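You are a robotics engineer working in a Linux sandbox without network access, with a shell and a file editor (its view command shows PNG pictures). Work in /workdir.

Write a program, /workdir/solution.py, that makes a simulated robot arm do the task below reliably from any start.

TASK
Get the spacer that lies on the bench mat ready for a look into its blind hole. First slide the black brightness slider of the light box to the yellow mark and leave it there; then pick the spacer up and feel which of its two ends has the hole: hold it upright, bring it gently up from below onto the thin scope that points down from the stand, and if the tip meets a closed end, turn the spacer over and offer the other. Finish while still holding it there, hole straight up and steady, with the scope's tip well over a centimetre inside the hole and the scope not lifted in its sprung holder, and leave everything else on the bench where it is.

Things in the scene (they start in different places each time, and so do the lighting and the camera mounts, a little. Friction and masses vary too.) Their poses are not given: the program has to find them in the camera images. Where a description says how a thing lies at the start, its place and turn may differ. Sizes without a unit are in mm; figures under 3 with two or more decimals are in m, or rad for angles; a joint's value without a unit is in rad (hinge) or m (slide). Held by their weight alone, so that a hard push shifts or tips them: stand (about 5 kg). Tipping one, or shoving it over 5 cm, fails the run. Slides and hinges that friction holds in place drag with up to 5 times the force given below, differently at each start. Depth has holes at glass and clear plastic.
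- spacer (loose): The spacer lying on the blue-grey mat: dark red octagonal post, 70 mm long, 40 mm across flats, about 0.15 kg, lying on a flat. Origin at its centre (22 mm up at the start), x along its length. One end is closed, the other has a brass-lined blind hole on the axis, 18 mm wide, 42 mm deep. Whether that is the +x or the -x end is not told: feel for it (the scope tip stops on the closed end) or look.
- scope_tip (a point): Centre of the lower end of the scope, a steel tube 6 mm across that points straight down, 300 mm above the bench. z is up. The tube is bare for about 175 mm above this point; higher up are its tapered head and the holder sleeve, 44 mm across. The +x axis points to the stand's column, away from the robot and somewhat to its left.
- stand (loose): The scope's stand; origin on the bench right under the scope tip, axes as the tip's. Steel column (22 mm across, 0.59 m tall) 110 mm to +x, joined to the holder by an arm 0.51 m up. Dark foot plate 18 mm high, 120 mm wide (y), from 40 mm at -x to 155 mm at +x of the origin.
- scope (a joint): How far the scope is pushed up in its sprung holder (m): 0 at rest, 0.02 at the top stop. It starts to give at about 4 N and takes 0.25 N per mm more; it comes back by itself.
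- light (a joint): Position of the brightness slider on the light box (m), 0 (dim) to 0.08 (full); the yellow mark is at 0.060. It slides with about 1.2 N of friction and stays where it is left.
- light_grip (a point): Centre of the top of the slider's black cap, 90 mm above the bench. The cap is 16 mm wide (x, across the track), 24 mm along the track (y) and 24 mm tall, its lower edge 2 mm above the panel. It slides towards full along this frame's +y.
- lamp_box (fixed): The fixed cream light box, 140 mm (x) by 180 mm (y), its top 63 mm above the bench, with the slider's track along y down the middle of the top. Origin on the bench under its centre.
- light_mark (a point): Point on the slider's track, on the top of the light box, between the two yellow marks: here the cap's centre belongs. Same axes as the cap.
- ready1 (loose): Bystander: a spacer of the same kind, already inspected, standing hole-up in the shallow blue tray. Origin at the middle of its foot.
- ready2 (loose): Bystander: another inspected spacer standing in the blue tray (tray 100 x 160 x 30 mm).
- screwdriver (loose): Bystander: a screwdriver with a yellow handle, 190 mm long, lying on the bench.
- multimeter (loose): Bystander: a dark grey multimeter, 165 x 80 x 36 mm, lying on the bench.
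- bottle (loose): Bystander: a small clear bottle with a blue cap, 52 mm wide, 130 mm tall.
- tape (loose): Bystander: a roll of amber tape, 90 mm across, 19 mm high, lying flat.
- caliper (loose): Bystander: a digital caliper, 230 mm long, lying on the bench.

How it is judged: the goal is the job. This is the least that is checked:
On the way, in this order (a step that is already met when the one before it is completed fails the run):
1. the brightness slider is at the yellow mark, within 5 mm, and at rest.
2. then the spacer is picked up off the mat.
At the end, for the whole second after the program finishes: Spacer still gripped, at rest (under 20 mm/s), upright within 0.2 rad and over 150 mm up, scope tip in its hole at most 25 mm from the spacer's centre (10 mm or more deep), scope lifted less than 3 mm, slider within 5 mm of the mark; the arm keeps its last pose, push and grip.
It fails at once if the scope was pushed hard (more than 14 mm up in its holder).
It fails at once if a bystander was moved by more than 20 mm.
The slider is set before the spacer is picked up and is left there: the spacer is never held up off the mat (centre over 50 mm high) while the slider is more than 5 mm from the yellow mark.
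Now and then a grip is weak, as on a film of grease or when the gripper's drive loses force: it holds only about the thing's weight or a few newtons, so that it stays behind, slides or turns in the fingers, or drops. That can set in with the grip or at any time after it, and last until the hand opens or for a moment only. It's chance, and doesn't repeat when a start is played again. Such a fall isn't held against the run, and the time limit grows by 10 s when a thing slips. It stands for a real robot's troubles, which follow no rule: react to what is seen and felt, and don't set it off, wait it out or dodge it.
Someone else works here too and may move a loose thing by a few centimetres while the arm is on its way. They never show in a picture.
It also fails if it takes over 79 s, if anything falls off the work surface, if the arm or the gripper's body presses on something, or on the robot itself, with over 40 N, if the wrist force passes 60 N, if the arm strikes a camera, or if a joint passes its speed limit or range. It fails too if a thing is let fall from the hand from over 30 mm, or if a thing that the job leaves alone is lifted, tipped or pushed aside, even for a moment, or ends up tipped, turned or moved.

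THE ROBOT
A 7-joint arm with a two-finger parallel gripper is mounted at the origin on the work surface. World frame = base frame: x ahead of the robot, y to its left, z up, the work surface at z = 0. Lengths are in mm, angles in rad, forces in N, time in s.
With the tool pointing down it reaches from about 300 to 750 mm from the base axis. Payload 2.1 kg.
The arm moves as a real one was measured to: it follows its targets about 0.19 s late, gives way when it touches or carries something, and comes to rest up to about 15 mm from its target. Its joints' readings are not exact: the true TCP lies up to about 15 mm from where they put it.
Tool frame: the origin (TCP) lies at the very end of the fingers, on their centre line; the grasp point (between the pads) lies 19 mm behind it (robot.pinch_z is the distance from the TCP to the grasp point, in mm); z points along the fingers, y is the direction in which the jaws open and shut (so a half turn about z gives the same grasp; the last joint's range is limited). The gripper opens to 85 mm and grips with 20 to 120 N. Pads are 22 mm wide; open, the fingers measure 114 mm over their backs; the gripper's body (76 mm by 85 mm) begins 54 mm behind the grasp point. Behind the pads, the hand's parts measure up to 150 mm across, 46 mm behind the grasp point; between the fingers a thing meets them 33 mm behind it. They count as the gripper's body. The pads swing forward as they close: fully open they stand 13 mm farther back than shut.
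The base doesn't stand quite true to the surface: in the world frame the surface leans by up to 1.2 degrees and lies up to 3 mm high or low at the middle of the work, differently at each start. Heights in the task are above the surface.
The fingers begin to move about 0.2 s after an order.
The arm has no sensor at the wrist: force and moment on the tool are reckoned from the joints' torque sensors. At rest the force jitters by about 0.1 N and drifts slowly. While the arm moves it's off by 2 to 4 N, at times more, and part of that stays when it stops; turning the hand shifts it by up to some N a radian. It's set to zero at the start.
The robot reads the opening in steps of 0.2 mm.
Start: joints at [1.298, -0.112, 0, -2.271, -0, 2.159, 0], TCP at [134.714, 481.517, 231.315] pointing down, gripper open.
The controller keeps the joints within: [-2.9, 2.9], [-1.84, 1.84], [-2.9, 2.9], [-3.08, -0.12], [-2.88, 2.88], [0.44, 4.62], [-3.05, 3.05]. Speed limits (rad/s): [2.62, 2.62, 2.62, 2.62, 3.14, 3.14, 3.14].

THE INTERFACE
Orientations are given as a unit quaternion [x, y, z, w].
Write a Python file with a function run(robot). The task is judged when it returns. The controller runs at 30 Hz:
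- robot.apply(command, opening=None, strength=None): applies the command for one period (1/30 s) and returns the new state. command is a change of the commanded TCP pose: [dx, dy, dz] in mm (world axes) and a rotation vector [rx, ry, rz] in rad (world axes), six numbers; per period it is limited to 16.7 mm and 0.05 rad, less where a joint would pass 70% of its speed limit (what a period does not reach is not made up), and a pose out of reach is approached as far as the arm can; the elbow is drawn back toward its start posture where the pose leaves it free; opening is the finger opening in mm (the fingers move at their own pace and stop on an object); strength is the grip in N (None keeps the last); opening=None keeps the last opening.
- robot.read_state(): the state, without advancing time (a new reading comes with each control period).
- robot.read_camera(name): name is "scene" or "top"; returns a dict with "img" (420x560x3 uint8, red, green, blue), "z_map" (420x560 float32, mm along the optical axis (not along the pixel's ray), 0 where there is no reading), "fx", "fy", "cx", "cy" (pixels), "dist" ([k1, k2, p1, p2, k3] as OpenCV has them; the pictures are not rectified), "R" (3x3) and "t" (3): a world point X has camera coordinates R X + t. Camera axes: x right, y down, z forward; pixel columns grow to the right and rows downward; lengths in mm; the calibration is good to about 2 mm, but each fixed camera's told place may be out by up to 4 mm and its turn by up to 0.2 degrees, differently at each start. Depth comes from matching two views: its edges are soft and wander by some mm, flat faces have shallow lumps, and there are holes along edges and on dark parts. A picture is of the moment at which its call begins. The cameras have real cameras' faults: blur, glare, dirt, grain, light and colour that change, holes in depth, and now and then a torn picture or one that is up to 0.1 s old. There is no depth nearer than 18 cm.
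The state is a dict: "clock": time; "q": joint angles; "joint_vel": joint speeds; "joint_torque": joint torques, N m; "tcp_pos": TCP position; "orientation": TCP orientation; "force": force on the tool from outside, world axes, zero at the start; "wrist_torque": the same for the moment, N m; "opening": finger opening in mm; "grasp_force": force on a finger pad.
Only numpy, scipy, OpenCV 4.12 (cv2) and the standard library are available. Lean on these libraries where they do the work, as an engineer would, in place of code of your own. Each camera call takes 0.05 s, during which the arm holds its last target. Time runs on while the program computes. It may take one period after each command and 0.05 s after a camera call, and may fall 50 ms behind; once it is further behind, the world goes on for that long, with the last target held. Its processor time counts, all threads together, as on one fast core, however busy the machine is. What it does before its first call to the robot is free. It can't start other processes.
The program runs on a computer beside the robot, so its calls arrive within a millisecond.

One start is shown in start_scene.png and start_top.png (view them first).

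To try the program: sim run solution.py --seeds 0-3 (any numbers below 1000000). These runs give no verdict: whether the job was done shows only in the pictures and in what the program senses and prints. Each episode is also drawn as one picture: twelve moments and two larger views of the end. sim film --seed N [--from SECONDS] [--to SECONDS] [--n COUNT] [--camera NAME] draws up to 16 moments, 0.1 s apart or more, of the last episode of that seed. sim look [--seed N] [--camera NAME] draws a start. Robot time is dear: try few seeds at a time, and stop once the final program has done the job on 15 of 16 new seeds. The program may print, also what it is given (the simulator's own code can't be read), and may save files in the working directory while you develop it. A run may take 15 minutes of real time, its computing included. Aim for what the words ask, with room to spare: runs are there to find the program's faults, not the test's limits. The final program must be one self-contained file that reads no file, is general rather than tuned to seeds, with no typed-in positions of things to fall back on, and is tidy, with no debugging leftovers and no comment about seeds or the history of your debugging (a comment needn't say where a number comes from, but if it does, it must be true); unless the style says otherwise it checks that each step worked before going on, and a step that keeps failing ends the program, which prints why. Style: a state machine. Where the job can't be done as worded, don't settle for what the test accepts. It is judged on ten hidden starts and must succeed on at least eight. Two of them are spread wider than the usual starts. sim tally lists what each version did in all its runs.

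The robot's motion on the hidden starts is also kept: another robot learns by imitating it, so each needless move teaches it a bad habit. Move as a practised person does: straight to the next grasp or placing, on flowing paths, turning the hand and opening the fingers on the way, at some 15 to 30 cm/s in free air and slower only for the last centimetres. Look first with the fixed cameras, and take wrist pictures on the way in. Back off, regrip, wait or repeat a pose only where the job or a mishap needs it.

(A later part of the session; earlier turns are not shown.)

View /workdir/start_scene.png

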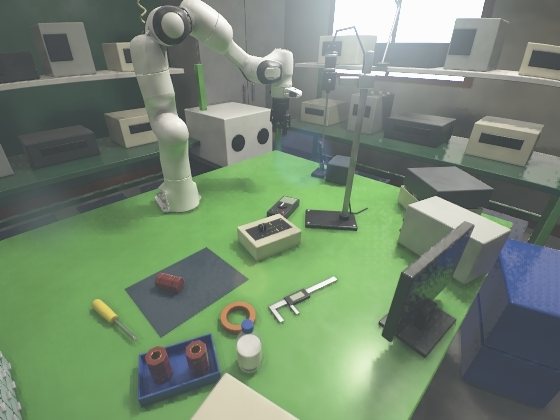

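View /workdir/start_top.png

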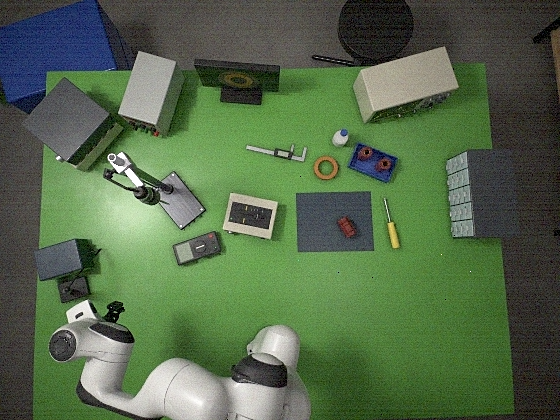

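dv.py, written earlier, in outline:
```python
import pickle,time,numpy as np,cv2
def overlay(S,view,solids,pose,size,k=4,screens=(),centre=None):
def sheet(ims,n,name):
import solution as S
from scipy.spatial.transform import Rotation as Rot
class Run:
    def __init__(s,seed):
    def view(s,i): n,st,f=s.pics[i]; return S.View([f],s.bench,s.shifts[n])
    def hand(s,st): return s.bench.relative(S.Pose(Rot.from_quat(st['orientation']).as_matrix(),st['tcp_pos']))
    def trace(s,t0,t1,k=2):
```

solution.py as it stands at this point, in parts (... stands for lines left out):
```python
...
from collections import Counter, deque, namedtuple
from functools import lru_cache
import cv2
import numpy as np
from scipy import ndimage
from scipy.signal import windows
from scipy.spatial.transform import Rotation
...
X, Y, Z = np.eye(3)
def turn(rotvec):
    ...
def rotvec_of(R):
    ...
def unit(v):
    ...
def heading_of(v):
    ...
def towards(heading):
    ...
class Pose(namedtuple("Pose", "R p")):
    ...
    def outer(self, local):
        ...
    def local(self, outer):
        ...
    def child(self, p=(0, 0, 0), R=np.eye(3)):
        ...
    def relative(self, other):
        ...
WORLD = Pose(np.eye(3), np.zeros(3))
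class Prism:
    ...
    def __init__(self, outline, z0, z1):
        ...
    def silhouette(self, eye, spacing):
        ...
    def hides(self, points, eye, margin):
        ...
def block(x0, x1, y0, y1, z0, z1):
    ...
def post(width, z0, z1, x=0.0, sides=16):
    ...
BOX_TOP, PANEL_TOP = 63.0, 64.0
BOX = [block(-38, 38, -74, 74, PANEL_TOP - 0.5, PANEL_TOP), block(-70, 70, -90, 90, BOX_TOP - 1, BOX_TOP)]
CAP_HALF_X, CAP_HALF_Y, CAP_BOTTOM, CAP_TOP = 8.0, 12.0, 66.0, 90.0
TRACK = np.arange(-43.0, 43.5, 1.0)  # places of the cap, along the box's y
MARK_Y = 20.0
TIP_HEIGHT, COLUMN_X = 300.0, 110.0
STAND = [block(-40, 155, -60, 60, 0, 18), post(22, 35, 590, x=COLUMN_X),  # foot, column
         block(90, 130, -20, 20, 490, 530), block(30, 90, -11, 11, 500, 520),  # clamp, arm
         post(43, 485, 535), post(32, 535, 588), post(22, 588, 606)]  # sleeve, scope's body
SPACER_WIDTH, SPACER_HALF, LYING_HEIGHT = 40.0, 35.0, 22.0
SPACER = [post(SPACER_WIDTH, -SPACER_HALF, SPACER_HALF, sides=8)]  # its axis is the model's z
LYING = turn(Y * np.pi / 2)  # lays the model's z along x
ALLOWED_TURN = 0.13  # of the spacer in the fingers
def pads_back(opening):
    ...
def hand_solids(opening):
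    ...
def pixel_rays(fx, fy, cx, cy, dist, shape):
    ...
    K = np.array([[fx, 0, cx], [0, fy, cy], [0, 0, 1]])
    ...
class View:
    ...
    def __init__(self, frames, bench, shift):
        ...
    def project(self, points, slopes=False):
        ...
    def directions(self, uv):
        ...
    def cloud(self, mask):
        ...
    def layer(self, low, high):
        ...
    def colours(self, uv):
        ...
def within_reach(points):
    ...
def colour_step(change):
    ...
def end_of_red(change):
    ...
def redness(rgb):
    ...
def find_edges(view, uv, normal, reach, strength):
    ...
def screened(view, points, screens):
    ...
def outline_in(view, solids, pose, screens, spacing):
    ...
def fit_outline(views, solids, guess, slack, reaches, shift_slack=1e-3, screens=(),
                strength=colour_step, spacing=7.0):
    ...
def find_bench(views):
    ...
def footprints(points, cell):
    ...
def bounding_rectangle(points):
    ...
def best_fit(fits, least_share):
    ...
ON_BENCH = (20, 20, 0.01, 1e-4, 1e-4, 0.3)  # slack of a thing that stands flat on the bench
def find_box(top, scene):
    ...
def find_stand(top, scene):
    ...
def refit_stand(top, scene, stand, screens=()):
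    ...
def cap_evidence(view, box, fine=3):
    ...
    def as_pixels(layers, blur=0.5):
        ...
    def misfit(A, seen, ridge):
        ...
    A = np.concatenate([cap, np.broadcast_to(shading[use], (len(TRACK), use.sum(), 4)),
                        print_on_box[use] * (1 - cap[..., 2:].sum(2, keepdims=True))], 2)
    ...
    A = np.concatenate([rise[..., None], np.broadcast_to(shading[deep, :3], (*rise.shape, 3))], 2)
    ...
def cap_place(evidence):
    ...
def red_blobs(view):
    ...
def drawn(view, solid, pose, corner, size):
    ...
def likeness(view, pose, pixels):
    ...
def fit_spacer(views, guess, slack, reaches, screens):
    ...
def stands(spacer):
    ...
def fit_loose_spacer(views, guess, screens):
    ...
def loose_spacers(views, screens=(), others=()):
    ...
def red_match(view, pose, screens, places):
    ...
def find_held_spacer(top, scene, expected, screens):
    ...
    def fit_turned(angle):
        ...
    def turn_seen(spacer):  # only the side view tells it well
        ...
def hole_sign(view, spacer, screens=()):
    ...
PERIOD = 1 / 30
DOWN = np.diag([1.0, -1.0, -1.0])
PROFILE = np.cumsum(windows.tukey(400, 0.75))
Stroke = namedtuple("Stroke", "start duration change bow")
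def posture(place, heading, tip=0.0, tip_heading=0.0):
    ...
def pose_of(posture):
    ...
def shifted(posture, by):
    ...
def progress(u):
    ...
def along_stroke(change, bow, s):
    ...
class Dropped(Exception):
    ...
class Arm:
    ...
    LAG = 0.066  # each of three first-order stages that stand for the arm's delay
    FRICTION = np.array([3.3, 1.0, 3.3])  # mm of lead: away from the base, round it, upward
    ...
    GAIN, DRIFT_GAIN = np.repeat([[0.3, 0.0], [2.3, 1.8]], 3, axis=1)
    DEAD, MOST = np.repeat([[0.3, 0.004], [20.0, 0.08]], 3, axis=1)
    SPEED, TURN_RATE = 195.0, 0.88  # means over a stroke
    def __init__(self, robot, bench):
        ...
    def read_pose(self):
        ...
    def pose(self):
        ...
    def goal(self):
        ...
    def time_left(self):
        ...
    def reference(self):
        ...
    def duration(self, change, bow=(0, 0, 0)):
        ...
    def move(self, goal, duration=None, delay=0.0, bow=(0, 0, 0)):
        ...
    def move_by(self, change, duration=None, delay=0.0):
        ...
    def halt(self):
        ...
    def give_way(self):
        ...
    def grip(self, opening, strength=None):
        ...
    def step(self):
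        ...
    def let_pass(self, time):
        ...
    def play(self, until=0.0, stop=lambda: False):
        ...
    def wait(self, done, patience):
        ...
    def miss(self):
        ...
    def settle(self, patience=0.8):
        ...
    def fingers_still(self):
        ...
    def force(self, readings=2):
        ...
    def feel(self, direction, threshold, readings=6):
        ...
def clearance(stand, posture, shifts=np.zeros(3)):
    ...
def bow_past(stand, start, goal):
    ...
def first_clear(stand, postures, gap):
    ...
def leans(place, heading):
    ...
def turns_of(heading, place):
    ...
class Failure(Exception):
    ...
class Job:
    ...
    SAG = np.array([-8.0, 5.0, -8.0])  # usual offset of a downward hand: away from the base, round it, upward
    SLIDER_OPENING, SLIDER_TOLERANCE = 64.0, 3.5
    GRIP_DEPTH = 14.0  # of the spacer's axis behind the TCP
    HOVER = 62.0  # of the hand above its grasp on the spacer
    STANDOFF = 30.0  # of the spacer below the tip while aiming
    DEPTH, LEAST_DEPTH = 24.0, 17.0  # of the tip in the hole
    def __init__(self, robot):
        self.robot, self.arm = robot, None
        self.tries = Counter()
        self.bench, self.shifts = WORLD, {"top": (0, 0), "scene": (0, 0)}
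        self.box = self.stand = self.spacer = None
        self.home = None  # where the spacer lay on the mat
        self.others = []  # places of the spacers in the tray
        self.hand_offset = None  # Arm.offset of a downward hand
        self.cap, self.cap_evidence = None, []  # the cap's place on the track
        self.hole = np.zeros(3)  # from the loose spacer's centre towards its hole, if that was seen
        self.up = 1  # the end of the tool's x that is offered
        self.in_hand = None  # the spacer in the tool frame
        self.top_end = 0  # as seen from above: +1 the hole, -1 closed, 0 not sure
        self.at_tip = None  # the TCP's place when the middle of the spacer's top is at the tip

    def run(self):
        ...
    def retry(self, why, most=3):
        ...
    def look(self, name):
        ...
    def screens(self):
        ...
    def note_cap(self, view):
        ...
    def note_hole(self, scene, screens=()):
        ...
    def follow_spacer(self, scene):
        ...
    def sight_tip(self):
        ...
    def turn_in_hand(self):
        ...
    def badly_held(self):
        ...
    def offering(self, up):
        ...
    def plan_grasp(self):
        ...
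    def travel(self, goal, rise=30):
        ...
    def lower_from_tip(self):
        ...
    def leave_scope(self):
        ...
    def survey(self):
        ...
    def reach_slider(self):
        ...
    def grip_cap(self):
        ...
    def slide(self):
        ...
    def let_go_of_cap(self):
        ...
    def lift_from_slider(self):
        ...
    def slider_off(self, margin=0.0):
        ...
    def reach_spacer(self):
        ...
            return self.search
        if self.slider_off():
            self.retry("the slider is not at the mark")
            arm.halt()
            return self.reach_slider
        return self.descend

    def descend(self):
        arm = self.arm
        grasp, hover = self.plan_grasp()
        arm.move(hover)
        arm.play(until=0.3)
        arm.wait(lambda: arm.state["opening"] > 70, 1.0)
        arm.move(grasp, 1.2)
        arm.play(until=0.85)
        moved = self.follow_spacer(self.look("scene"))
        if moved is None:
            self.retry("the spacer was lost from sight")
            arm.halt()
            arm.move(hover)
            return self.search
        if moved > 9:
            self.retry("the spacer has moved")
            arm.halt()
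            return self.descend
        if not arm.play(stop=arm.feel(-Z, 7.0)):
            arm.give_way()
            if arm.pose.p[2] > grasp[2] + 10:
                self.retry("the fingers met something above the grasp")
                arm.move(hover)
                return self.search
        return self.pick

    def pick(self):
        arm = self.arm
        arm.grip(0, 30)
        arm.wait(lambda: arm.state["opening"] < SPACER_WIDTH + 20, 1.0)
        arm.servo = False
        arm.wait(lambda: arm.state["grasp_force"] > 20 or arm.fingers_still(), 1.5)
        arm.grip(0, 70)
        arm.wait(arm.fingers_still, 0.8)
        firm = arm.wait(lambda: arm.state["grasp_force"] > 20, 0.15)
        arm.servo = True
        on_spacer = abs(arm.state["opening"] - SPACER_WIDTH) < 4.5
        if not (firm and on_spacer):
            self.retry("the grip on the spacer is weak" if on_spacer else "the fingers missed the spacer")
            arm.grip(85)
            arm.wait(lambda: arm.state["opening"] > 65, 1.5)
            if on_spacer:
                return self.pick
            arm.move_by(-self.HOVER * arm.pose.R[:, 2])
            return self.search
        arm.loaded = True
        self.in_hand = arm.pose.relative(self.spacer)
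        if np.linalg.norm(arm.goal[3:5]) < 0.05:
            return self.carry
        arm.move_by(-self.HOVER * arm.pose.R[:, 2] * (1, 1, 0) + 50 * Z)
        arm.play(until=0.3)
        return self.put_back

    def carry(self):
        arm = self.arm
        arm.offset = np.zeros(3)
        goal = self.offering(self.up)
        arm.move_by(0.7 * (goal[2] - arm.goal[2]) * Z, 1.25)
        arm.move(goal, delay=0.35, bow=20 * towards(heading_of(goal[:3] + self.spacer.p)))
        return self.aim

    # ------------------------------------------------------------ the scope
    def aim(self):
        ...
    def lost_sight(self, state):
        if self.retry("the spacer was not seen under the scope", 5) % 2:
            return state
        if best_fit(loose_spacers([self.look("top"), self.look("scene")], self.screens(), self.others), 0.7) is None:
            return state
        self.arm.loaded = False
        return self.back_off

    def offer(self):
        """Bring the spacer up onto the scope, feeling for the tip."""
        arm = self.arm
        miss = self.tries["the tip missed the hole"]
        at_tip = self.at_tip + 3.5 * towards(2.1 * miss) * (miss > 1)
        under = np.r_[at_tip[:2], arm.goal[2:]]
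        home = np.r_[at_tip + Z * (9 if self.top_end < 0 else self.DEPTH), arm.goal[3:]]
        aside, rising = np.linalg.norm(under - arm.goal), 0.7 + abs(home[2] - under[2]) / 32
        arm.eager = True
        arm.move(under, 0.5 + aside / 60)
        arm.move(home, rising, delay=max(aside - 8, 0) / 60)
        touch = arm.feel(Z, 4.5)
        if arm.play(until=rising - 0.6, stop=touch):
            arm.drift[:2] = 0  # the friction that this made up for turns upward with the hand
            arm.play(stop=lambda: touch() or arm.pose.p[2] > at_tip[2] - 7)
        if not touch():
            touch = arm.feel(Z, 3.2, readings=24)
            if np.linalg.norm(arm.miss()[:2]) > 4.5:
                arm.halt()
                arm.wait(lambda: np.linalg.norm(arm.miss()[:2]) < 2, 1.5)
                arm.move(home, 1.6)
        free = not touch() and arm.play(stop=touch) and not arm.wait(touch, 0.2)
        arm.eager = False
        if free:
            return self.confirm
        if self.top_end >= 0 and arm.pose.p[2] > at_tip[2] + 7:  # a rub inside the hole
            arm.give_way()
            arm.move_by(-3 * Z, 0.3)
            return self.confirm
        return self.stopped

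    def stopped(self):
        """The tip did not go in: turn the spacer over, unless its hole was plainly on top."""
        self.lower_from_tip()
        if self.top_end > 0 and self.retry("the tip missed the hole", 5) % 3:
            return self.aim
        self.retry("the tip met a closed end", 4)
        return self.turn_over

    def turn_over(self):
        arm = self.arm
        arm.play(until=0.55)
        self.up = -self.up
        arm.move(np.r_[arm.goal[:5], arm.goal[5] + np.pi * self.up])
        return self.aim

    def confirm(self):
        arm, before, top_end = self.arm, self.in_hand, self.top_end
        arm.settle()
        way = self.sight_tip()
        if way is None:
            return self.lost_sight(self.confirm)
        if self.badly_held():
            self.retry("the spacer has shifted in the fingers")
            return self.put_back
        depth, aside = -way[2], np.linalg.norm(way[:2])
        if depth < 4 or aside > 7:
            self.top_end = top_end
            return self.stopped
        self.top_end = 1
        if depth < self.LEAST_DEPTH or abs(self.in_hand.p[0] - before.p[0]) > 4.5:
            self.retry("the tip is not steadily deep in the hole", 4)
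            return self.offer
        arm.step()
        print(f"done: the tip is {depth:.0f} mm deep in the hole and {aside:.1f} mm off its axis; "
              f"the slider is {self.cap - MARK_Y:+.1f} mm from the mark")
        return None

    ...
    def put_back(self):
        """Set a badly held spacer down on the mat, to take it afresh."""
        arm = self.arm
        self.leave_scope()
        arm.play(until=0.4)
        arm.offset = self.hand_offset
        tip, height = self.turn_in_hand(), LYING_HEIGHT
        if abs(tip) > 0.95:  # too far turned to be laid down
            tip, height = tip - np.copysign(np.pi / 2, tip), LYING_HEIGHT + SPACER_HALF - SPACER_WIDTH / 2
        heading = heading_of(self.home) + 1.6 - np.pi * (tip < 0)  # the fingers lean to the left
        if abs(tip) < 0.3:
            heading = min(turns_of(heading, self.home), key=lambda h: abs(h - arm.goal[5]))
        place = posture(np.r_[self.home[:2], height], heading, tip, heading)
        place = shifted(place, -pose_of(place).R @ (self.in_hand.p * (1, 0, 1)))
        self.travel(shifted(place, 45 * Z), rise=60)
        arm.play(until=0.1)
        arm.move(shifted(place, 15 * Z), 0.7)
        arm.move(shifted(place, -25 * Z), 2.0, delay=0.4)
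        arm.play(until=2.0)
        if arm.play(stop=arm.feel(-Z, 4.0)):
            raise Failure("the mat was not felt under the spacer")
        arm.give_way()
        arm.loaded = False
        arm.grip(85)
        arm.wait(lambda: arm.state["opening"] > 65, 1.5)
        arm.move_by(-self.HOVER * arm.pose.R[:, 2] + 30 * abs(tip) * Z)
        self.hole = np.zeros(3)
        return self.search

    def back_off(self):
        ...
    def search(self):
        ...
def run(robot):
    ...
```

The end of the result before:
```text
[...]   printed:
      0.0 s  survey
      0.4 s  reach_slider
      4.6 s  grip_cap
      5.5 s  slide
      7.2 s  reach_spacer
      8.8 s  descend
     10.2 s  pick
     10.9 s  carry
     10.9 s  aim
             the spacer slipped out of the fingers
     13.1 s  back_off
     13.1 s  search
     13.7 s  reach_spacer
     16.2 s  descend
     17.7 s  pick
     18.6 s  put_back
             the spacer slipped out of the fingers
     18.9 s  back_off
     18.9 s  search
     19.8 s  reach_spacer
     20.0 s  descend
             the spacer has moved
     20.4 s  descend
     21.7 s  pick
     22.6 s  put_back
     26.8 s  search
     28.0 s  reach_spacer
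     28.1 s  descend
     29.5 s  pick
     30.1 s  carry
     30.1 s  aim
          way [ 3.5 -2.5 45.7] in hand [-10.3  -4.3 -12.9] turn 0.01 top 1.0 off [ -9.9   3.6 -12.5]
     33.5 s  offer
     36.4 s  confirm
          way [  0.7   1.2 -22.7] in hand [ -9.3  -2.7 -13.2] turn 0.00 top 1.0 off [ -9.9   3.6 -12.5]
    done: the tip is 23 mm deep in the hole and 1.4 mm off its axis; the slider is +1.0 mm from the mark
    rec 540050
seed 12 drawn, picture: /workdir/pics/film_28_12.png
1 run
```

```bash
cd /workdir && sim film --seed 11 --from 15 --to 31 --n 16 --camera scene; sim film --seed 12 --from 12.5 --to 30 --n 16 --camera scene; python3 -c "
from dv import *
Run(10).trace(27.8,29.3,2);print()
Run(10).trace(18.3,20.3,3);print()
Run(12).trace(17.4,19.2,2)
"; sim tally | tail -8
```

```text
picture: /workdir/pics/part_1_11.png
picture: /workdir/pics/part_2_12.png
27.80 [567.6 273.1 244.8] e [-2.  -0.8  4.3] [ 0.2  0.2 -0.2] tr [-1.8 -0.7 10.5] F [ 4.5 -0.7  0.1] 38.6 74
27.87 [567.5 273.  247.9] e [-2.1 -0.7  3.8] [ 0.3  0.5 -0.2] tr [-2.  -0.7 10.9] F [ 4.5 -0.9 -0.6] 38.6 74
27.93 [567.4 272.8 251.2] e [-2.  -0.5  2.9] [ 0.3  0.8 -0.2] tr [-2.3 -0.7 11.1] F [ 4.7  0.1 -0.9] 38.6 74
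28.00 [567.  272.7 254.6] e [-1.7 -0.4  2. ] [ 0.4  1.  -0.2] tr [-2.4 -0.7 11.1] F [ 4.   0.2 -0.7] 38.6 74
28.07 [566.7 272.6 257.9] e [-1.4 -0.3  1. ] [ 0.3  1.1 -0.2] tr [-2.5 -0.7 10.9] F [ 4.7  0.3 -0.5] 38.6 74
28.13 [566.3 272.4 261.1] e [-1.  -0.2  0.2] [ 0.3  1.2 -0.2] tr [-2.5 -0.6 10.7] F [4.4 0.1 0.3] 38.6 74
28.20 [566.1 272.2 264.1] e [-0.7  0.  -0.5] [ 0.2  1.2 -0.2] tr [-2.5 -0.6 10.5] F [4.3 0.2 0.4] 38.6 74
28.27 [565.9 271.9 266.9] e [-0.5  0.3 -1. ] [ 0.1  1.2 -0.2] tr [-2.5 -0.5 10.3] F [ 4.9 -0.4  0.2] 38.6 74
28.33 [565.7 271.8 269.6] e [-0.3  0.5 -1.2] [-0.   1.1 -0.2] tr [-2.4 -0.4 10. ] F [ 4.1 -0.2  0.5] 38.6 74
28.40 [565.5 271.6 271.3] e [-0.1  0.6 -1.4] [-0.1  1.1 -0.2] tr [-2.4 -0.3  9.8] F [ 5.4  1.  -3.4] 38.6 74
28.47 [564.9 271.5 270.9] e [0.3 0.8 0.9] [-0.   0.8 -0.1] tr [-2.3 -0.2 10.5] F [ 4.7  0.4 -2.6] 38.6 74
28.53 [564.5 271.4 270.9] e [0.8 0.9 3.5] [ 0.   0.6 -0.1] tr [-2.  -0.1 11.7] F [ 5.   0.8 -3.4] 38.6 74
28.60 [564.4 271.4 271.2] e [1.1 0.9 5.8] [ 0.   0.3 -0.1] tr [-1.8  0.  13.2] F [ 4.4  0.4 -4.3] 38.6 74
28.67 [564.4 271.4 272.3] e [ 0.  -0.  -0.4] [ 0.1  0.1 -0.1] tr [-2.1 -0.2 11.8] F [ 3.5  0.2 -4.9] 38.6 74
28.73 [564.  271.2 272.6] e [ 0.1  0.  -1.5] [ 0.1  0.  -0. ] tr [-2.1 -0.2 11.3] F [ 5.1  1.3 -3.6] 38.6 74
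28.80 [562.7 270.8 270.3] e [ 0.9  0.3 -0.6] [ 0.2 -0.1 -0. ] tr [-1.8 -0.1 11.5] F [3.8 0.5 0.1] 38.6 74
28.87 [561.7 270.3 268.6] e [2.3 0.9 1. ] [ 0.2 -0.3  0. ] tr [-1.2  0.1 12. ] F [ 3.7  0.4 -0.7] 38.6 74
28.93 [561.2 270.  267.6] e [3.  1.3 0.6] [ 0.2 -0.5  0. ] tr [-0.7  0.3 12. ] F [ 3.7  0.3 -0.7] 38.6 74
29.00 [561.1 269.8 266.3] e [ 3.2  1.5 -1.1] [ 0.3 -0.6  0.1] tr [-0.5  0.4 11.4] F [3.9 0.  0.2] 38.6 74
29.07 [560.8 269.8 263.8] e [ 3.4  1.6 -3. ] [ 0.3 -0.8  0.1] tr [-0.3  0.5 10.8] F [ 4.  -0.4  0. ] 38.6 74
29.13 [560.4 269.9 260.2] e [ 3.7  1.6 -4.1] [ 0.3 -0.9  0.1] tr [-0.1  0.5 10.3] F [ 4.2 -1.   0.2] 38.6 74
29.20 [559.7 270.  255.5] e [ 4.3  1.4 -4.5] [ 0.3 -1.1  0. ] tr [ 0.2  0.5 10.1] F [ 3.8 -2.1  0.1] 38.6 74
29.27 [559.  270.  250.2] e [ 5.   1.3 -4.1] [ 0.3 -1.2 -0. ] tr [ 0.5  0.5 10.1] F [ 4.2 -0.7  0.6] 38.6 74

18.32 [ 512.1 -207.    66.7] e [ 3.2 -2.2  1.1] [-2.8 -0.3 -0.2] tr [ 4.7 -2.4  8.5] F [ 3.3 -0.9 -2.5] 38.6 73
18.42 [ 512.2 -208.4   65.9] e [ 2.9 -2.2  0.5] [-2.7 -0.3 -0.2] tr [ 4.9 -2.6  8.4] F [ 3.2 -0.5 -1.4] 38.6 73
18.52 [ 512.6 -209.2   65.9] e [ 2.7 -2.  -1.8] [-2.6 -0.2 -0.2] tr [ 5.2 -2.8  7.6] F [ 3.1 -0.8 -1.4] 38.6 73
18.62 [ 513.6 -209.9   63.9] e [ 1.9 -1.4 -5. ] [-2.3 -0.1 -0.2] tr [ 5.1 -2.8  6.4] F [ 2.6 -1.1 -1.4] 38.6 73
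18.72 [ 514.2 -210.5   58.6] e [ 1.  -0.8 -6.6] [-2.  -0.1 -0.2] tr [ 5.  -2.6  5.5] F [ 2.1 -2.2 -1.4] 38.6 73
18.82 [ 514.3 -211.1   50.8] e [ 0.8 -0.3 -6. ] [-1.8 -0.1 -0.1] tr [ 4.9 -2.5  5.4] F [ 2.9 -1.9 -1.2] 38.6 73
18.92 [ 513.8 -211.5   42.5] e [ 1.1  0.2 -3.5] [-1.6 -0.2 -0.1] tr [ 5.  -2.3  5.9] F [ 1.1 -1.2 -1.9] 38.6 73
19.02 [ 513.3 -211.7   36.3] e [ 1.7  0.5 -0.5] [-1.5 -0.4 -0.1] tr [ 5.4 -2.2  6.7] F [ 2.1 -1.9 -1.8] 38.6 73
19.12 [ 513.2 -211.6   33.4] e [2.  0.5 1.1] [-1.4 -0.5 -0.1] tr [ 5.7 -2.2  7.2] F [ 2.4 -1.6 -1.6] 38.6 73
19.22 [ 513.8 -211.5   32.7] e [1.5 0.3 0.3] [-1.3 -0.5 -0.1] tr [ 5.8 -2.2  7.1] F [ 2.2 -1.1 -1.4] 38.6 73
19.32 [ 514.7 -211.6   32.5] e [ 0.7  0.3 -1.7] [-1.1 -0.4 -0.1] tr [ 5.7 -2.2  6.3] F [ 2.1 -0.8 -0.5] 38.6 73
19.42 [ 515.3 -211.6   31. ] e [-0.   0.4 -3.4] [-0.9 -0.3 -0.1] tr [ 5.5 -2.2  5.5] F [ 1.9 -1.3 -1. ] 38.6 73
19.52 [ 515.6 -211.7   28. ] e [-0.5  0.5 -3.8] [-0.8 -0.2 -0.1] tr [ 5.3 -2.1  4.9] F [ 2.5 -1.6 -1.2] 38.6 73
19.62 [ 515.6 -211.6   23.9] e [-0.5  0.5 -3.1] [-0.7 -0.3 -0.1] tr [ 5.3 -2.1  4.7] F [ 2.7 -1.1 -1.7] 38.6 73
19.72 [ 515.4 -211.5   19.5] e [-0.4  0.4 -1.9] [-0.6 -0.3 -0.1] tr [ 5.3 -2.1  4.8] F [ 2.8 -1.7 -1.6] 38.6 73
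19.82 [ 515.3 -211.3   15.6] e [-0.2  0.2 -1. ] [-0.5 -0.3 -0.1] tr [ 5.4 -2.2  5. ] F [-6.4  1.9 31.2] 38.6 77
19.92 [ 516.2 -211.6   15.8] e [-0.7  0.2 -0.1] [-0.4 -0.2 -0.1] tr [ 5.2 -2.2  5.2] F [ 1.2 -1.4  1.3] 38.6 73
20.02 [ 516.2 -211.6   15.9] e [-0.9  0.3 -0.2] [-0.3 -0.2 -0.2] tr [ 5.  -2.2  5.2] F [ 1.4 -1.5  0.3] 38.6 73
20.12 [ 516.3 -211.6   15.9] e [-0.9  0.3 -0.3] [-0.3 -0.2 -0.2] tr [ 4.8 -2.2  5.2] F [ 1.7 -1.3  0.4] 51.9 0
20.22 [ 516.3 -211.5   15.9] e [-1.   0.2 -0.3] [-0.2 -0.2 -0.2] tr [ 4.7 -2.2  5.1] F [ 1.8 -1.7  0.5] 66.4 0

17.43 [708.4  90.8  36.2] e [ 3.9  0.7 -2.7] [ 0.  -0.3  0.2] tr [ 6.5 -0.4  2.9] F [-1.6  1.7  0.2] 85.0 0
17.50 [709.6  91.1  30.8] e [ 3.8  0.6 -2.4] [ 0.1 -0.4  0.2] tr [ 6.5 -0.4  3. ] F [-1.1  1.6 -0.6] 85.0 0
17.57 [710.7  91.1  25.8] e [ 3.6  0.6 -1.7] [ 0.1 -0.4  0.1] tr [ 6.6 -0.4  3.1] F [-0.8  1.2  0. ] 85.0 0
17.63 [711.7  91.1  21.5] e [ 3.3  0.7 -0.8] [ 0.2 -0.4  0.1] tr [ 6.6 -0.4  3.4] F [-0.9  1.6  0.2] 85.0 0
17.70 [712.4  90.9  18.2] e [3.  0.9 0.2] [ 0.2 -0.4  0. ] tr [ 6.7 -0.3  3.7] F [-1.1  0.6  0.4] 85.0 0
17.77 [712.8  90.7  16.2] e [2.8 1.1 1.1] [ 0.2 -0.4 -0. ] tr [ 7.  -0.1  4. ] F [-1.3  1.2 -0.3] 85.0 0
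17.83 [713.   90.6  15.7] e [2.7 1.3 1.4] [ 0.2 -0.4 -0.1] tr [7.3 0.  4.2] F [-1.7  1.4 -0.6] 85.0 0
17.90 [713.6  90.7  16.2] e [2.5 1.3 0.8] [ 0.2 -0.4 -0.1] tr [7.6 0.2 4.1] F [-1.8  1.  -0.3] 85.0 0
17.97 [714.6  90.9  17.1] e [ 1.6  1.2 -0.3] [ 0.2 -0.3 -0.2] tr [7.5 0.3 3.8] F [-1.7  1.6  0.2] 77.3 0
18.03 [715.4  91.2  17.8] e [ 0.7  0.9 -1.2] [ 0.2 -0.2 -0.3] tr [7.4 0.3 3.4] F [-1.8  1.3  0.1] 68.2 0
18.10 [715.9  91.4  18.2] e [ 0.1  0.7 -1.8] [ 0.2 -0.1 -0.3] tr [7.2 0.3 3. ] F [-2.   1.8 -0. ] 58.6 0
18.17 [715.9  91.5  18.2] e [-0.1  0.5 -2. ] [ 0.2 -0.1 -0.4] tr [7.2 0.3 3. ] F [-1.8  1.7 -0.1] 48.5 0
18.23 [716.1  91.8  18.3] e [-0.1  0.3 -2. ] [ 0.2 -0.1 -0.4] tr [7.2 0.3 3. ] F [-1.4  1.9  0.6] 39.7 30
18.30 [716.7  91.9  18.9] e [-0.8  0.1 -2.7] [ 0.2  0.  -0.5] tr [7.2 0.3 3. ] F [-2.1  2.3 -1.4] 38.6 73
18.37 [716.6  91.8  18.6] e [-0.8  0.1 -2.5] [ 0.2  0.  -0.6] tr [7.2 0.3 3. ] F [-2.1  2.3 -0. ] 38.6 73
18.43 [716.6  91.8  18.6] e [-0.8  0.1 -2.4] [ 0.2  0.  -0.6] tr [6.9 0.2 2.6] F [-2.2  2.3  2. ] 38.6 73
18.50 [716.6  91.8  18.6] e [-0.8  0.1 -2.4] [ 0.2  0.  -0.6] tr [6.8 0.2 2.3] F [-2.1  2.3 -1.9] 39.7 23
18.57 [716.6  91.7  18.7] e [-1.   0.2 -1.5] [ 0.2  0.  -0.7] tr [6.7 0.2 2.4] F [-2.4  1.9 -0.9] 39.9 7
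18.63 [717.1  91.5  19.6] e [-1.9  0.2  1. ] [ 0.3  0.  -0.7] tr [6.4 0.2 3.1] F [-1.8  1.9 -1.4] 39.9 6
18.70 [718.3  91.6  23. ] e [-4.1  0.1  4.7] [ 0.3  0.2 -0.8] tr [5.6 0.2 4.3] F [ 0.1  1.5 -0.7] 39.9 5
18.77 [719.7  91.7  29.5] e [-7.5 -0.2  7.7] [ 0.3  0.5 -0.8] tr [4.6 0.1 5.3] F [ 0.1  2.1 -1.4] 39.9 4
18.83 [720.4  91.7  38.8] e [-11.1  -0.7   8.8] [ 0.2  1.  -0.8] tr [ 3.4 -0.1  5.7] F [-0.5  2.7  0. ] 39.7 3
18.90 [719.7  91.2  49.8] e [-13.5  -1.2   7.6] [ 0.2  1.3 -0.8] tr [ 2.6 -0.2  5.4] F [-0.9  1.8  0.7] 31.5 0
18.97 [717.8  90.1  60.6] e [-14.7  -1.6   3.9] [ 0.1  1.5 -0.6] tr [ 2.  -0.3  4.3] F [0.2 2.3 1.6] 20.8 0
19.03 [714.9  88.3  69.2] e [-14.5  -1.5  -0.8] [ 0.1  1.6 -0.4] tr [ 1.7 -0.4  2.9] F [-1.   1.6  0.7] 10.1 0
19.10 [711.8  86.5  75. ] e [-12.9  -0.7  -4.1] [ 0.   1.6 -0.1] tr [ 1.7 -0.1  1.8] F [-1.5  2.   0.7] 0.6 0
19.17 [709.5  85.4  78.7] e [-10.9   0.1  -4.6] [-0.   1.5  0. ] tr [1.9 0.1 1.5] F [-0.7  3.3  0. ] 9.0 0
version 3, dev.py: 2 runs, on seeds 0-1; peak wrist force 22 N, highest fall 0 mm, largest shift of a thing to be left alone 0 mm
version 4, dev.py: 1 runs, on seeds 1; peak wrist force 43 N, highest fall 0 mm, largest shift of a thing to be left alone 0 mm
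version 5, dev.py: 1 runs, on seeds 1; peak wrist force 7 N, highest fall 0 mm, largest shift of a thing to be left alone 0 mm
version 6, dev.py: 4 runs, on seeds 1-4; peak wrist force 22 N, highest fall 0 mm, largest shift of a thing to be left alone 0 mm
version 7, dev.py: 4 runs, on seeds 1,4-6; peak wrist force 14 N, highest fall 0 mm, largest shift of a thing to be left alone 0 mm
version 8, dev.py: 2 runs, on seeds 7-8; peak wrist force 14 N, highest fall 0 mm, largest shift of a thing to be left alone 0 mm
version 9, dev.py: 5 runs, on seeds 9-12; peak wrist force 13 N, highest fall 116 mm, largest shift of a thing to be left alone 17 mm
The program as it stands hasn't run.
```

View /workdir/pics/part_1_11.png

View /workdir/pics/part_2_12.png

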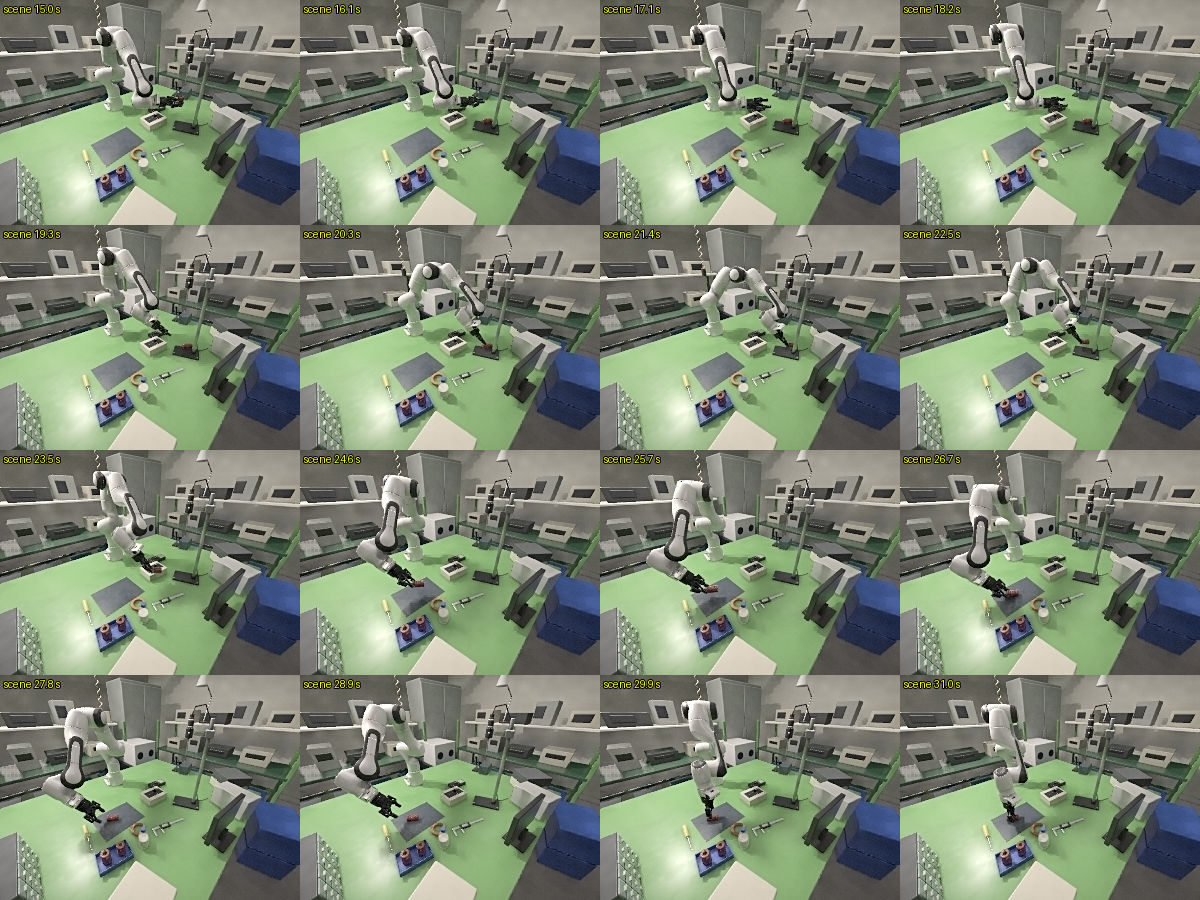

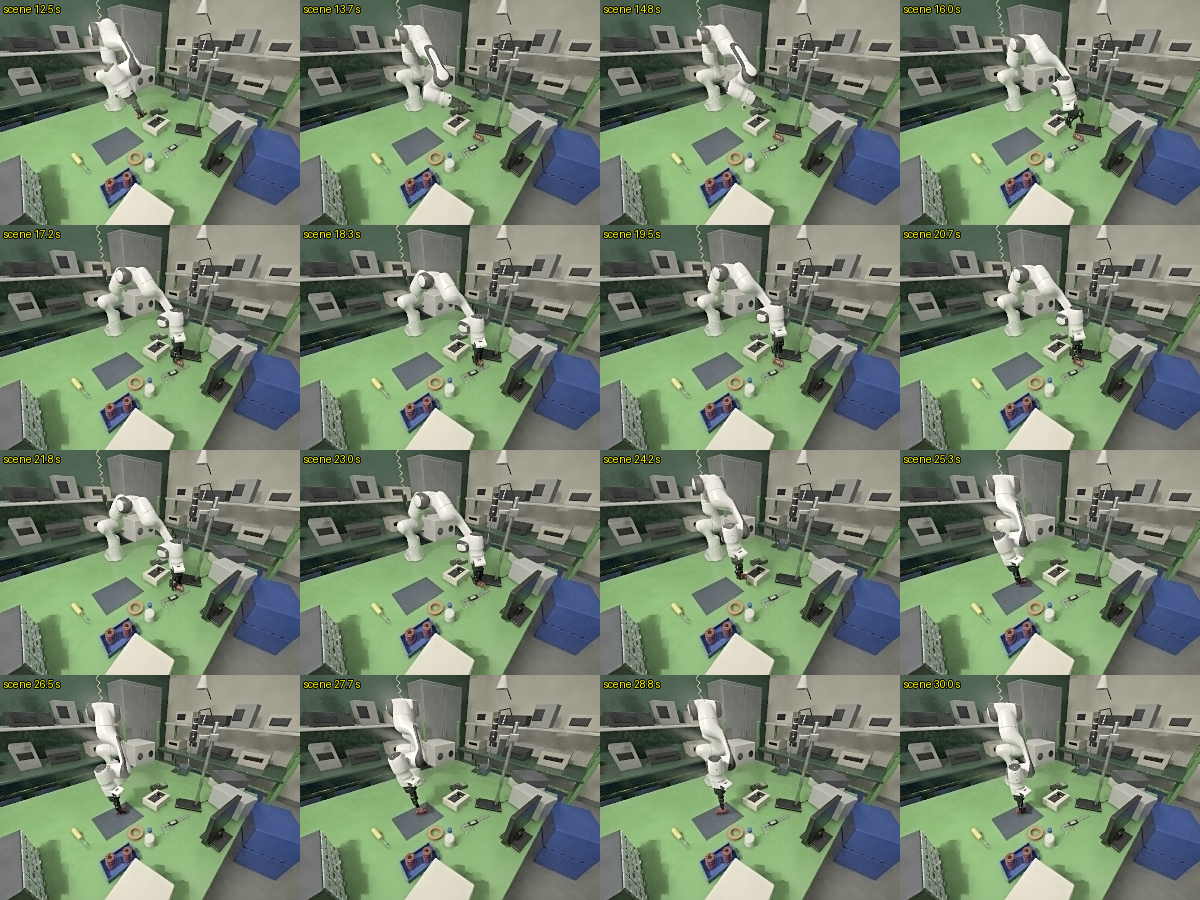

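```bash
cd /workdir && cat > v2.py <<'P'
from dv import *
ims=[]
for seed,c in((12,(700,60,0)),(11,(560,200,0))):
    r=Run(seed); print([(i,n,round(st['clock'],1)) for i,(n,st,f) in enumerate(r.pics)])
    sc=[i for i,p in enumerate(r.pics) if p[0]=='scene']
    ts=(0,13.3,16.6,19.2,20.4,27.3) if seed==12 else (0,16.8,19.7,28,29.5,34.5)
    for t in ts:
        i=min(sc,key=lambda i:abs(r.pics[i][1]['clock']-t)); im=crop(r.view(i),np.array(c,float),(440,330),3); cv2.putText(im,'%.1f'%r.pics[i][1]['clock'],(5,20),0,.6,(255,255,255),2); ims.append(im)
sheet(ims,3,'a')
P
python3 v2.py
```

View /workdir/pics/a.png

```text
[(0, 'top', 0.0), (1, 'top', 0.1), (2, 'top', 0.1), (3, 'scene', 0.1), (4, 'scene', 0.2), (5, 'scene', 0.2), (6, 'scene', 7.7), (7, 'top', 8.4), (8, 'scene', 8.7), (9, 'scene', 9.3), (10, 'top', 13.4), (11, 'scene', 13.4), (12, 'top', 13.6), (13, 'scene', 13.7), (14, 'scene', 14.3), (15, 'top', 15.9), (16, 'scene', 16.2), (17, 'scene', 16.8), (18, 'top', 19.5), (19, 'scene', 19.6), (20, 'top', 19.7), (21, 'scene', 19.8), (22, 'scene', 19.8), (23, 'top', 19.9), (24, 'scene', 19.9), (25, 'scene', 20.4), (26, 'scene', 20.8), (27, 'top', 27.7), (28, 'scene', 27.7), (29, 'top', 27.9), (30, 'scene', 27.9), (31, 'scene', 28.0), (32, 'top', 28.0), (33, 'scene', 28.1), (34, 'scene', 28.6), (35, 'top', 33.4), (36, 'scene', 33.4), (37, 'top', 36.4), (38, 'scene', 36.4)]
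[(0, 'top', 0.0), (1, 'top', 0.1), (2, 'top', 0.1), (3, 'scene', 0.1), (4, 'scene', 0.2), (5, 'scene', 0.2), (6, 'scene', 8.0), (7, 'top', 9.2), (8, 'scene', 9.5), (9, 'scene', 10.1), (10, 'top', 17.4), (11, 'scene', 17.5), (12, 'top', 17.6), (13, 'scene', 17.7), (14, 'scene', 18.3), (15, 'top', 19.0), (16, 'scene', 19.3), (17, 'scene', 19.9), (18, 'top', 28.3), (19, 'scene', 28.3), (20, 'top', 28.5), (21, 'scene', 28.5), (22, 'scene', 28.6), (23, 'top', 28.7), (24, 'scene', 29.0), (25, 'scene', 29.6), (26, 'top', 34.5), (27, 'scene', 34.6), (28, 'top', 37.4), (29, 'scene', 37.4)]
```

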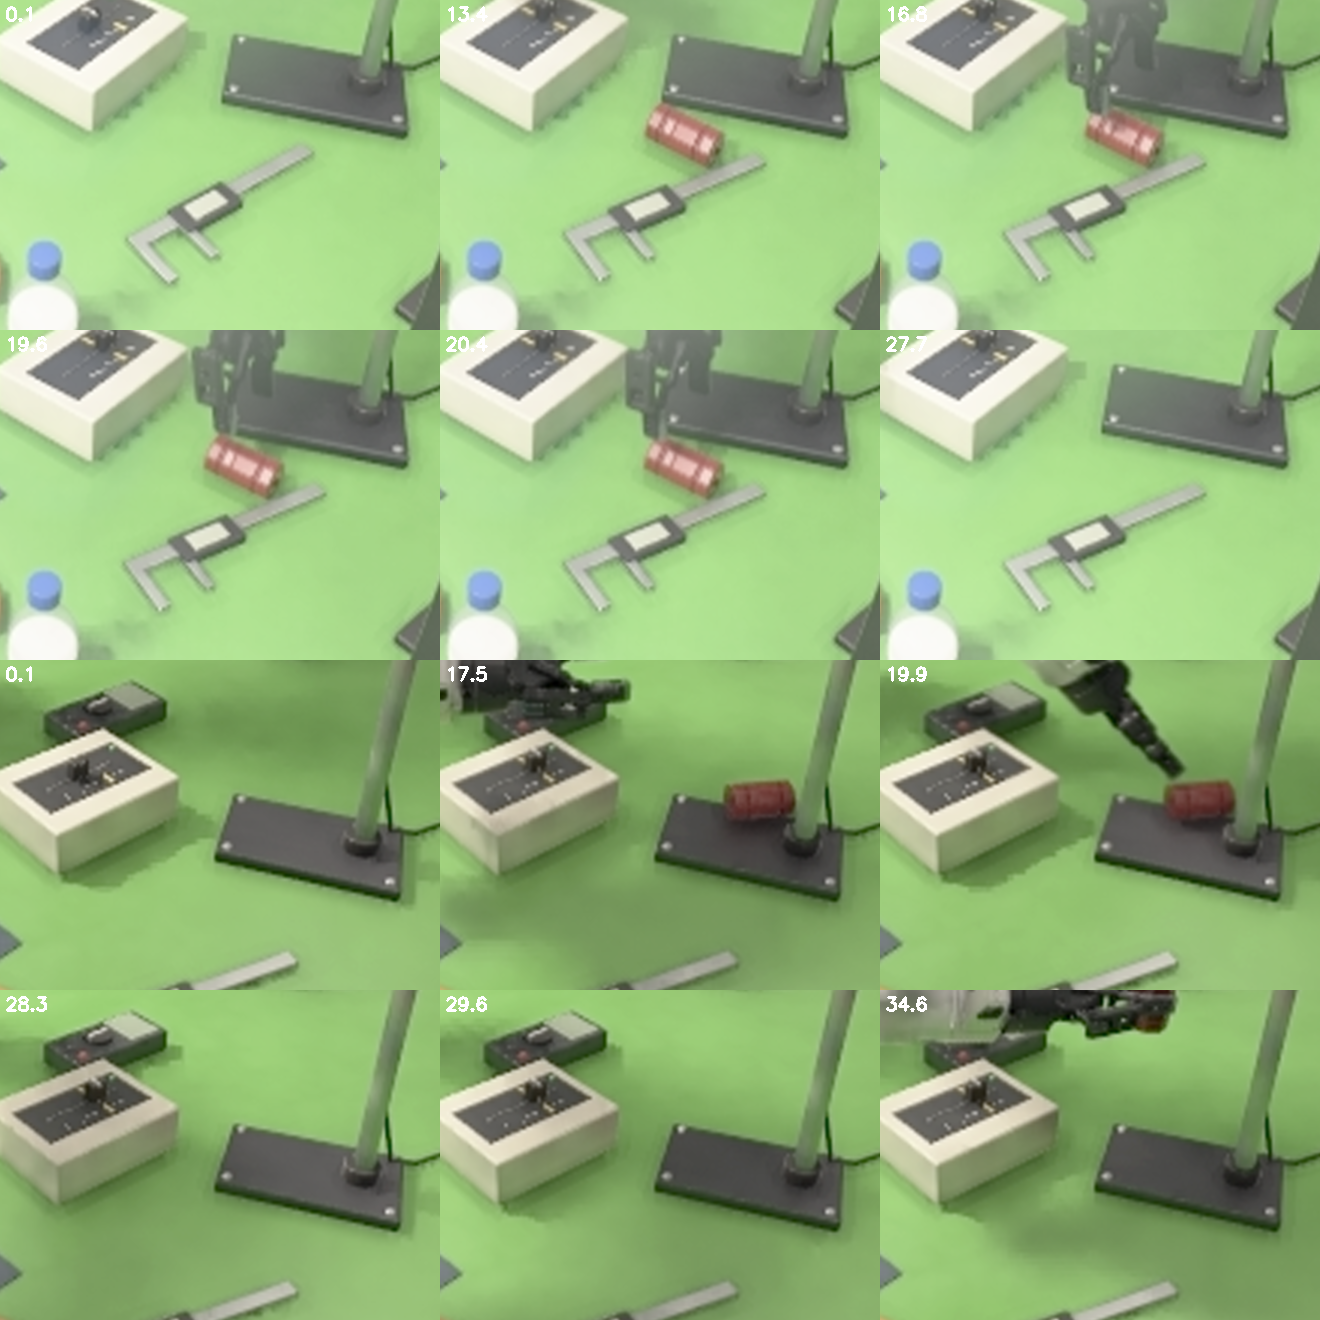

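```bash
cd /workdir && python3 - <<'P'
s=open('solution.py').read()
old=s[s.index("    def offer(self):"):s.index("    def stopped(self):")]
new='''    def offer(self):
        """Bring the spacer up onto the scope in one stroke, feeling for the tip."""
        arm, misses = self.arm, self.tries["the tip missed the hole"]
        at_tip = self.at_tip + 3.5 * towards(2.1 * misses) * (misses > 1)
        under = np.r_[at_tip[:2], arm.goal[2:]]
        home = np.r_[at_tip + Z * (9 if self.top_end < 0 else self.DEPTH), arm.goal[3:]]
        aside, rising = np.linalg.norm(under - arm.goal), 0.7 + abs(home[2] - under[2]) / 32
        arm.eager = True
        arm.move(under, 0.5 + aside / 60)
        arm.move(home, rising, delay=max(aside - 8, 0) / 60)
        knock = arm.feel(Z, 4.5)
        if arm.play(until=rising - 0.6, stop=knock):
            arm.drift[:2] = 0  # the friction that this made up for turns upward with the hand
            arm.play(stop=lambda: knock() or arm.pose.p[2] > at_tip[2] - 7)
        free = not knock() and self.enter(home)
        arm.eager = False
        if free:
            return self.confirm
        if self.top_end >= 0 and arm.pose.p[2] > at_tip[2] + 11:  # a rub inside the hole
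            arm.give_way()
            arm.move_by(-3 * Z, 0.3)
            return self.confirm
        return self.stopped

    def enter(self, home):
        """The last of the rise, from just under the tip. False if the tip holds the spacer back."""
        arm = self.arm
        pressed = arm.feel(Z, 3.2, readings=24)

        def held_back():
            return pressed() or arm.error[2] > 6.5

        if np.linalg.norm(arm.miss()[:2]) > 4.5:
            arm.halt()
            arm.wait(lambda: np.linalg.norm(arm.miss()[:2]) < 2, 1.5)
            arm.move(home, 1.6)
        return arm.play(stop=held_back) and not arm.wait(held_back, 0.2)

'''
s=s.replace(old,new)
s=s.replace("if depth < 4 or aside > 7:","if depth < 6 or aside > 7:")
s=s.replace("(1, 1, 0) + 50 * Z)\n        arm.play(until=0.3)\n        return self.put_back","(1, 1, 0) + 90 * Z)\n        arm.play(until=0.3)\n        return self.put_back  # a leaning hand can't hold it upright under the scope")
s=s.replace("self.travel(shifted(place, 45 * Z), rise=60)","self.travel(shifted(place, 45 * Z), rise=80)")
s=s.replace("self.hand_offset = None  # Arm.offset of a downward hand","self.hand_offset = None  # Arm.offset of a downward hand; the arm shares this array while it points down")
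s=s.replace("    def pick(self):\n        arm = self.arm\n",'    def pick(self):\n        """Close softly, so as not to jolt the spacer, then grip firmly."""\n        arm = self.arm\n')
s=s.replace("    def carry(self):\n        arm = self.arm\n",'    def carry(self):\n        """Start the lift and, blended into it, the swing to the level posture under the scope."""\n        arm = self.arm\n')
s=s.replace("    def confirm(self):\n",'    def confirm(self):\n        """Check by sight that the tip is deep in the hole and that the spacer has kept its place in the hand."""\n')
s=s.replace("    def descend(self):\n",'    def descend(self):\n        """Come down on the spacer, with a last look on the way."""\n')
open('solution.py','w').write(s)
P
python3 -m pyflakes solution.py 2>&1 | head; awk 'length>120' solution.py; sim run solution.py --seeds 100-103
```

```text
seed 100: ran (18.71 s, 0.11 s of it while the program computed)
  peaks (forces smoothed over 0.04 s; joint_speed as a share of its limit): {'wrist_N': 10.66, 'joint_speed': 0.4}
  printed:
      0.0 s  survey
      0.4 s  reach_slider
      5.0 s  grip_cap
      6.0 s  slide
      7.7 s  reach_spacer
      8.9 s  descend
     10.3 s  pick
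     11.0 s  carry
     11.0 s  aim
     14.4 s  offer
     17.3 s  confirm
    done: the tip is 22 mm deep in the hole and 2.2 mm off its axis; the slider is +2.1 mm from the mark
seed 101: ran (20.61 s, 0.11 s of it while the program computed)
  peaks (forces smoothed over 0.04 s; joint_speed as a share of its limit): {'wrist_N': 11.26, 'joint_speed': 0.55}
  printed:
      0.0 s  survey
      0.4 s  reach_slider
      4.9 s  grip_cap
      5.8 s  slide
      7.4 s  reach_spacer
      9.5 s  descend
     10.9 s  pick
     11.6 s  carry
     11.6 s  aim
     16.5 s  offer
     19.2 s  confirm
    done: the tip is 21 mm deep in the hole and 2.0 mm off its axis; the slider is +0.0 mm from the mark
seed 102: ran (20.43 s, 0.17 s of it while the program computed)
  peaks (forces smoothed over 0.04 s; joint_speed as a share of its limit): {'wrist_N': 11.05, 'joint_speed': 0.44}; upsets: ['spacer was moved 26 mm at 9.4 s']
  printed:
      0.0 s  survey
      0.4 s  reach_slider
      5.0 s  grip_cap
      5.9 s  slide
      7.8 s  reach_spacer
     10.2 s  descend
     11.6 s  pick
     12.3 s  carry
     12.3 s  aim
     16.5 s  offer
     19.0 s  confirm
    done: the tip is 21 mm deep in the hole and 2.0 mm off its axis; the slider is -1.0 mm from the mark
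seed 103: ran (19.0 s, 0.13 s of it while the program computed)
  peaks (forces smoothed over 0.04 s; joint_speed as a share of its limit): {'wrist_N': 14.34, 'joint_speed': 0.56}; upsets: ['spacer was moved 18 mm at 8.2 s']
  printed:
      0.0 s  survey
      0.4 s  reach_slider
      4.6 s  grip_cap
      5.5 s  slide
      7.2 s  reach_spacer
      8.9 s  descend
     10.4 s  pick
     11.0 s  carry
     11.0 s  aim
     14.9 s  offer
     17.6 s  confirm
    done: the tip is 20 mm deep in the hole and 2.0 mm off its axis; the slider is +0.0 mm from the mark
seed 100 drawn, picture: /workdir/pics/film_32_100.png
seed 101 drawn, picture: /workdir/pics/film_32_101.png
seed 102 drawn, picture: /workdir/pics/film_32_102.png
seed 103 drawn, picture: /workdir/pics/film_32_103.png
4 run
```

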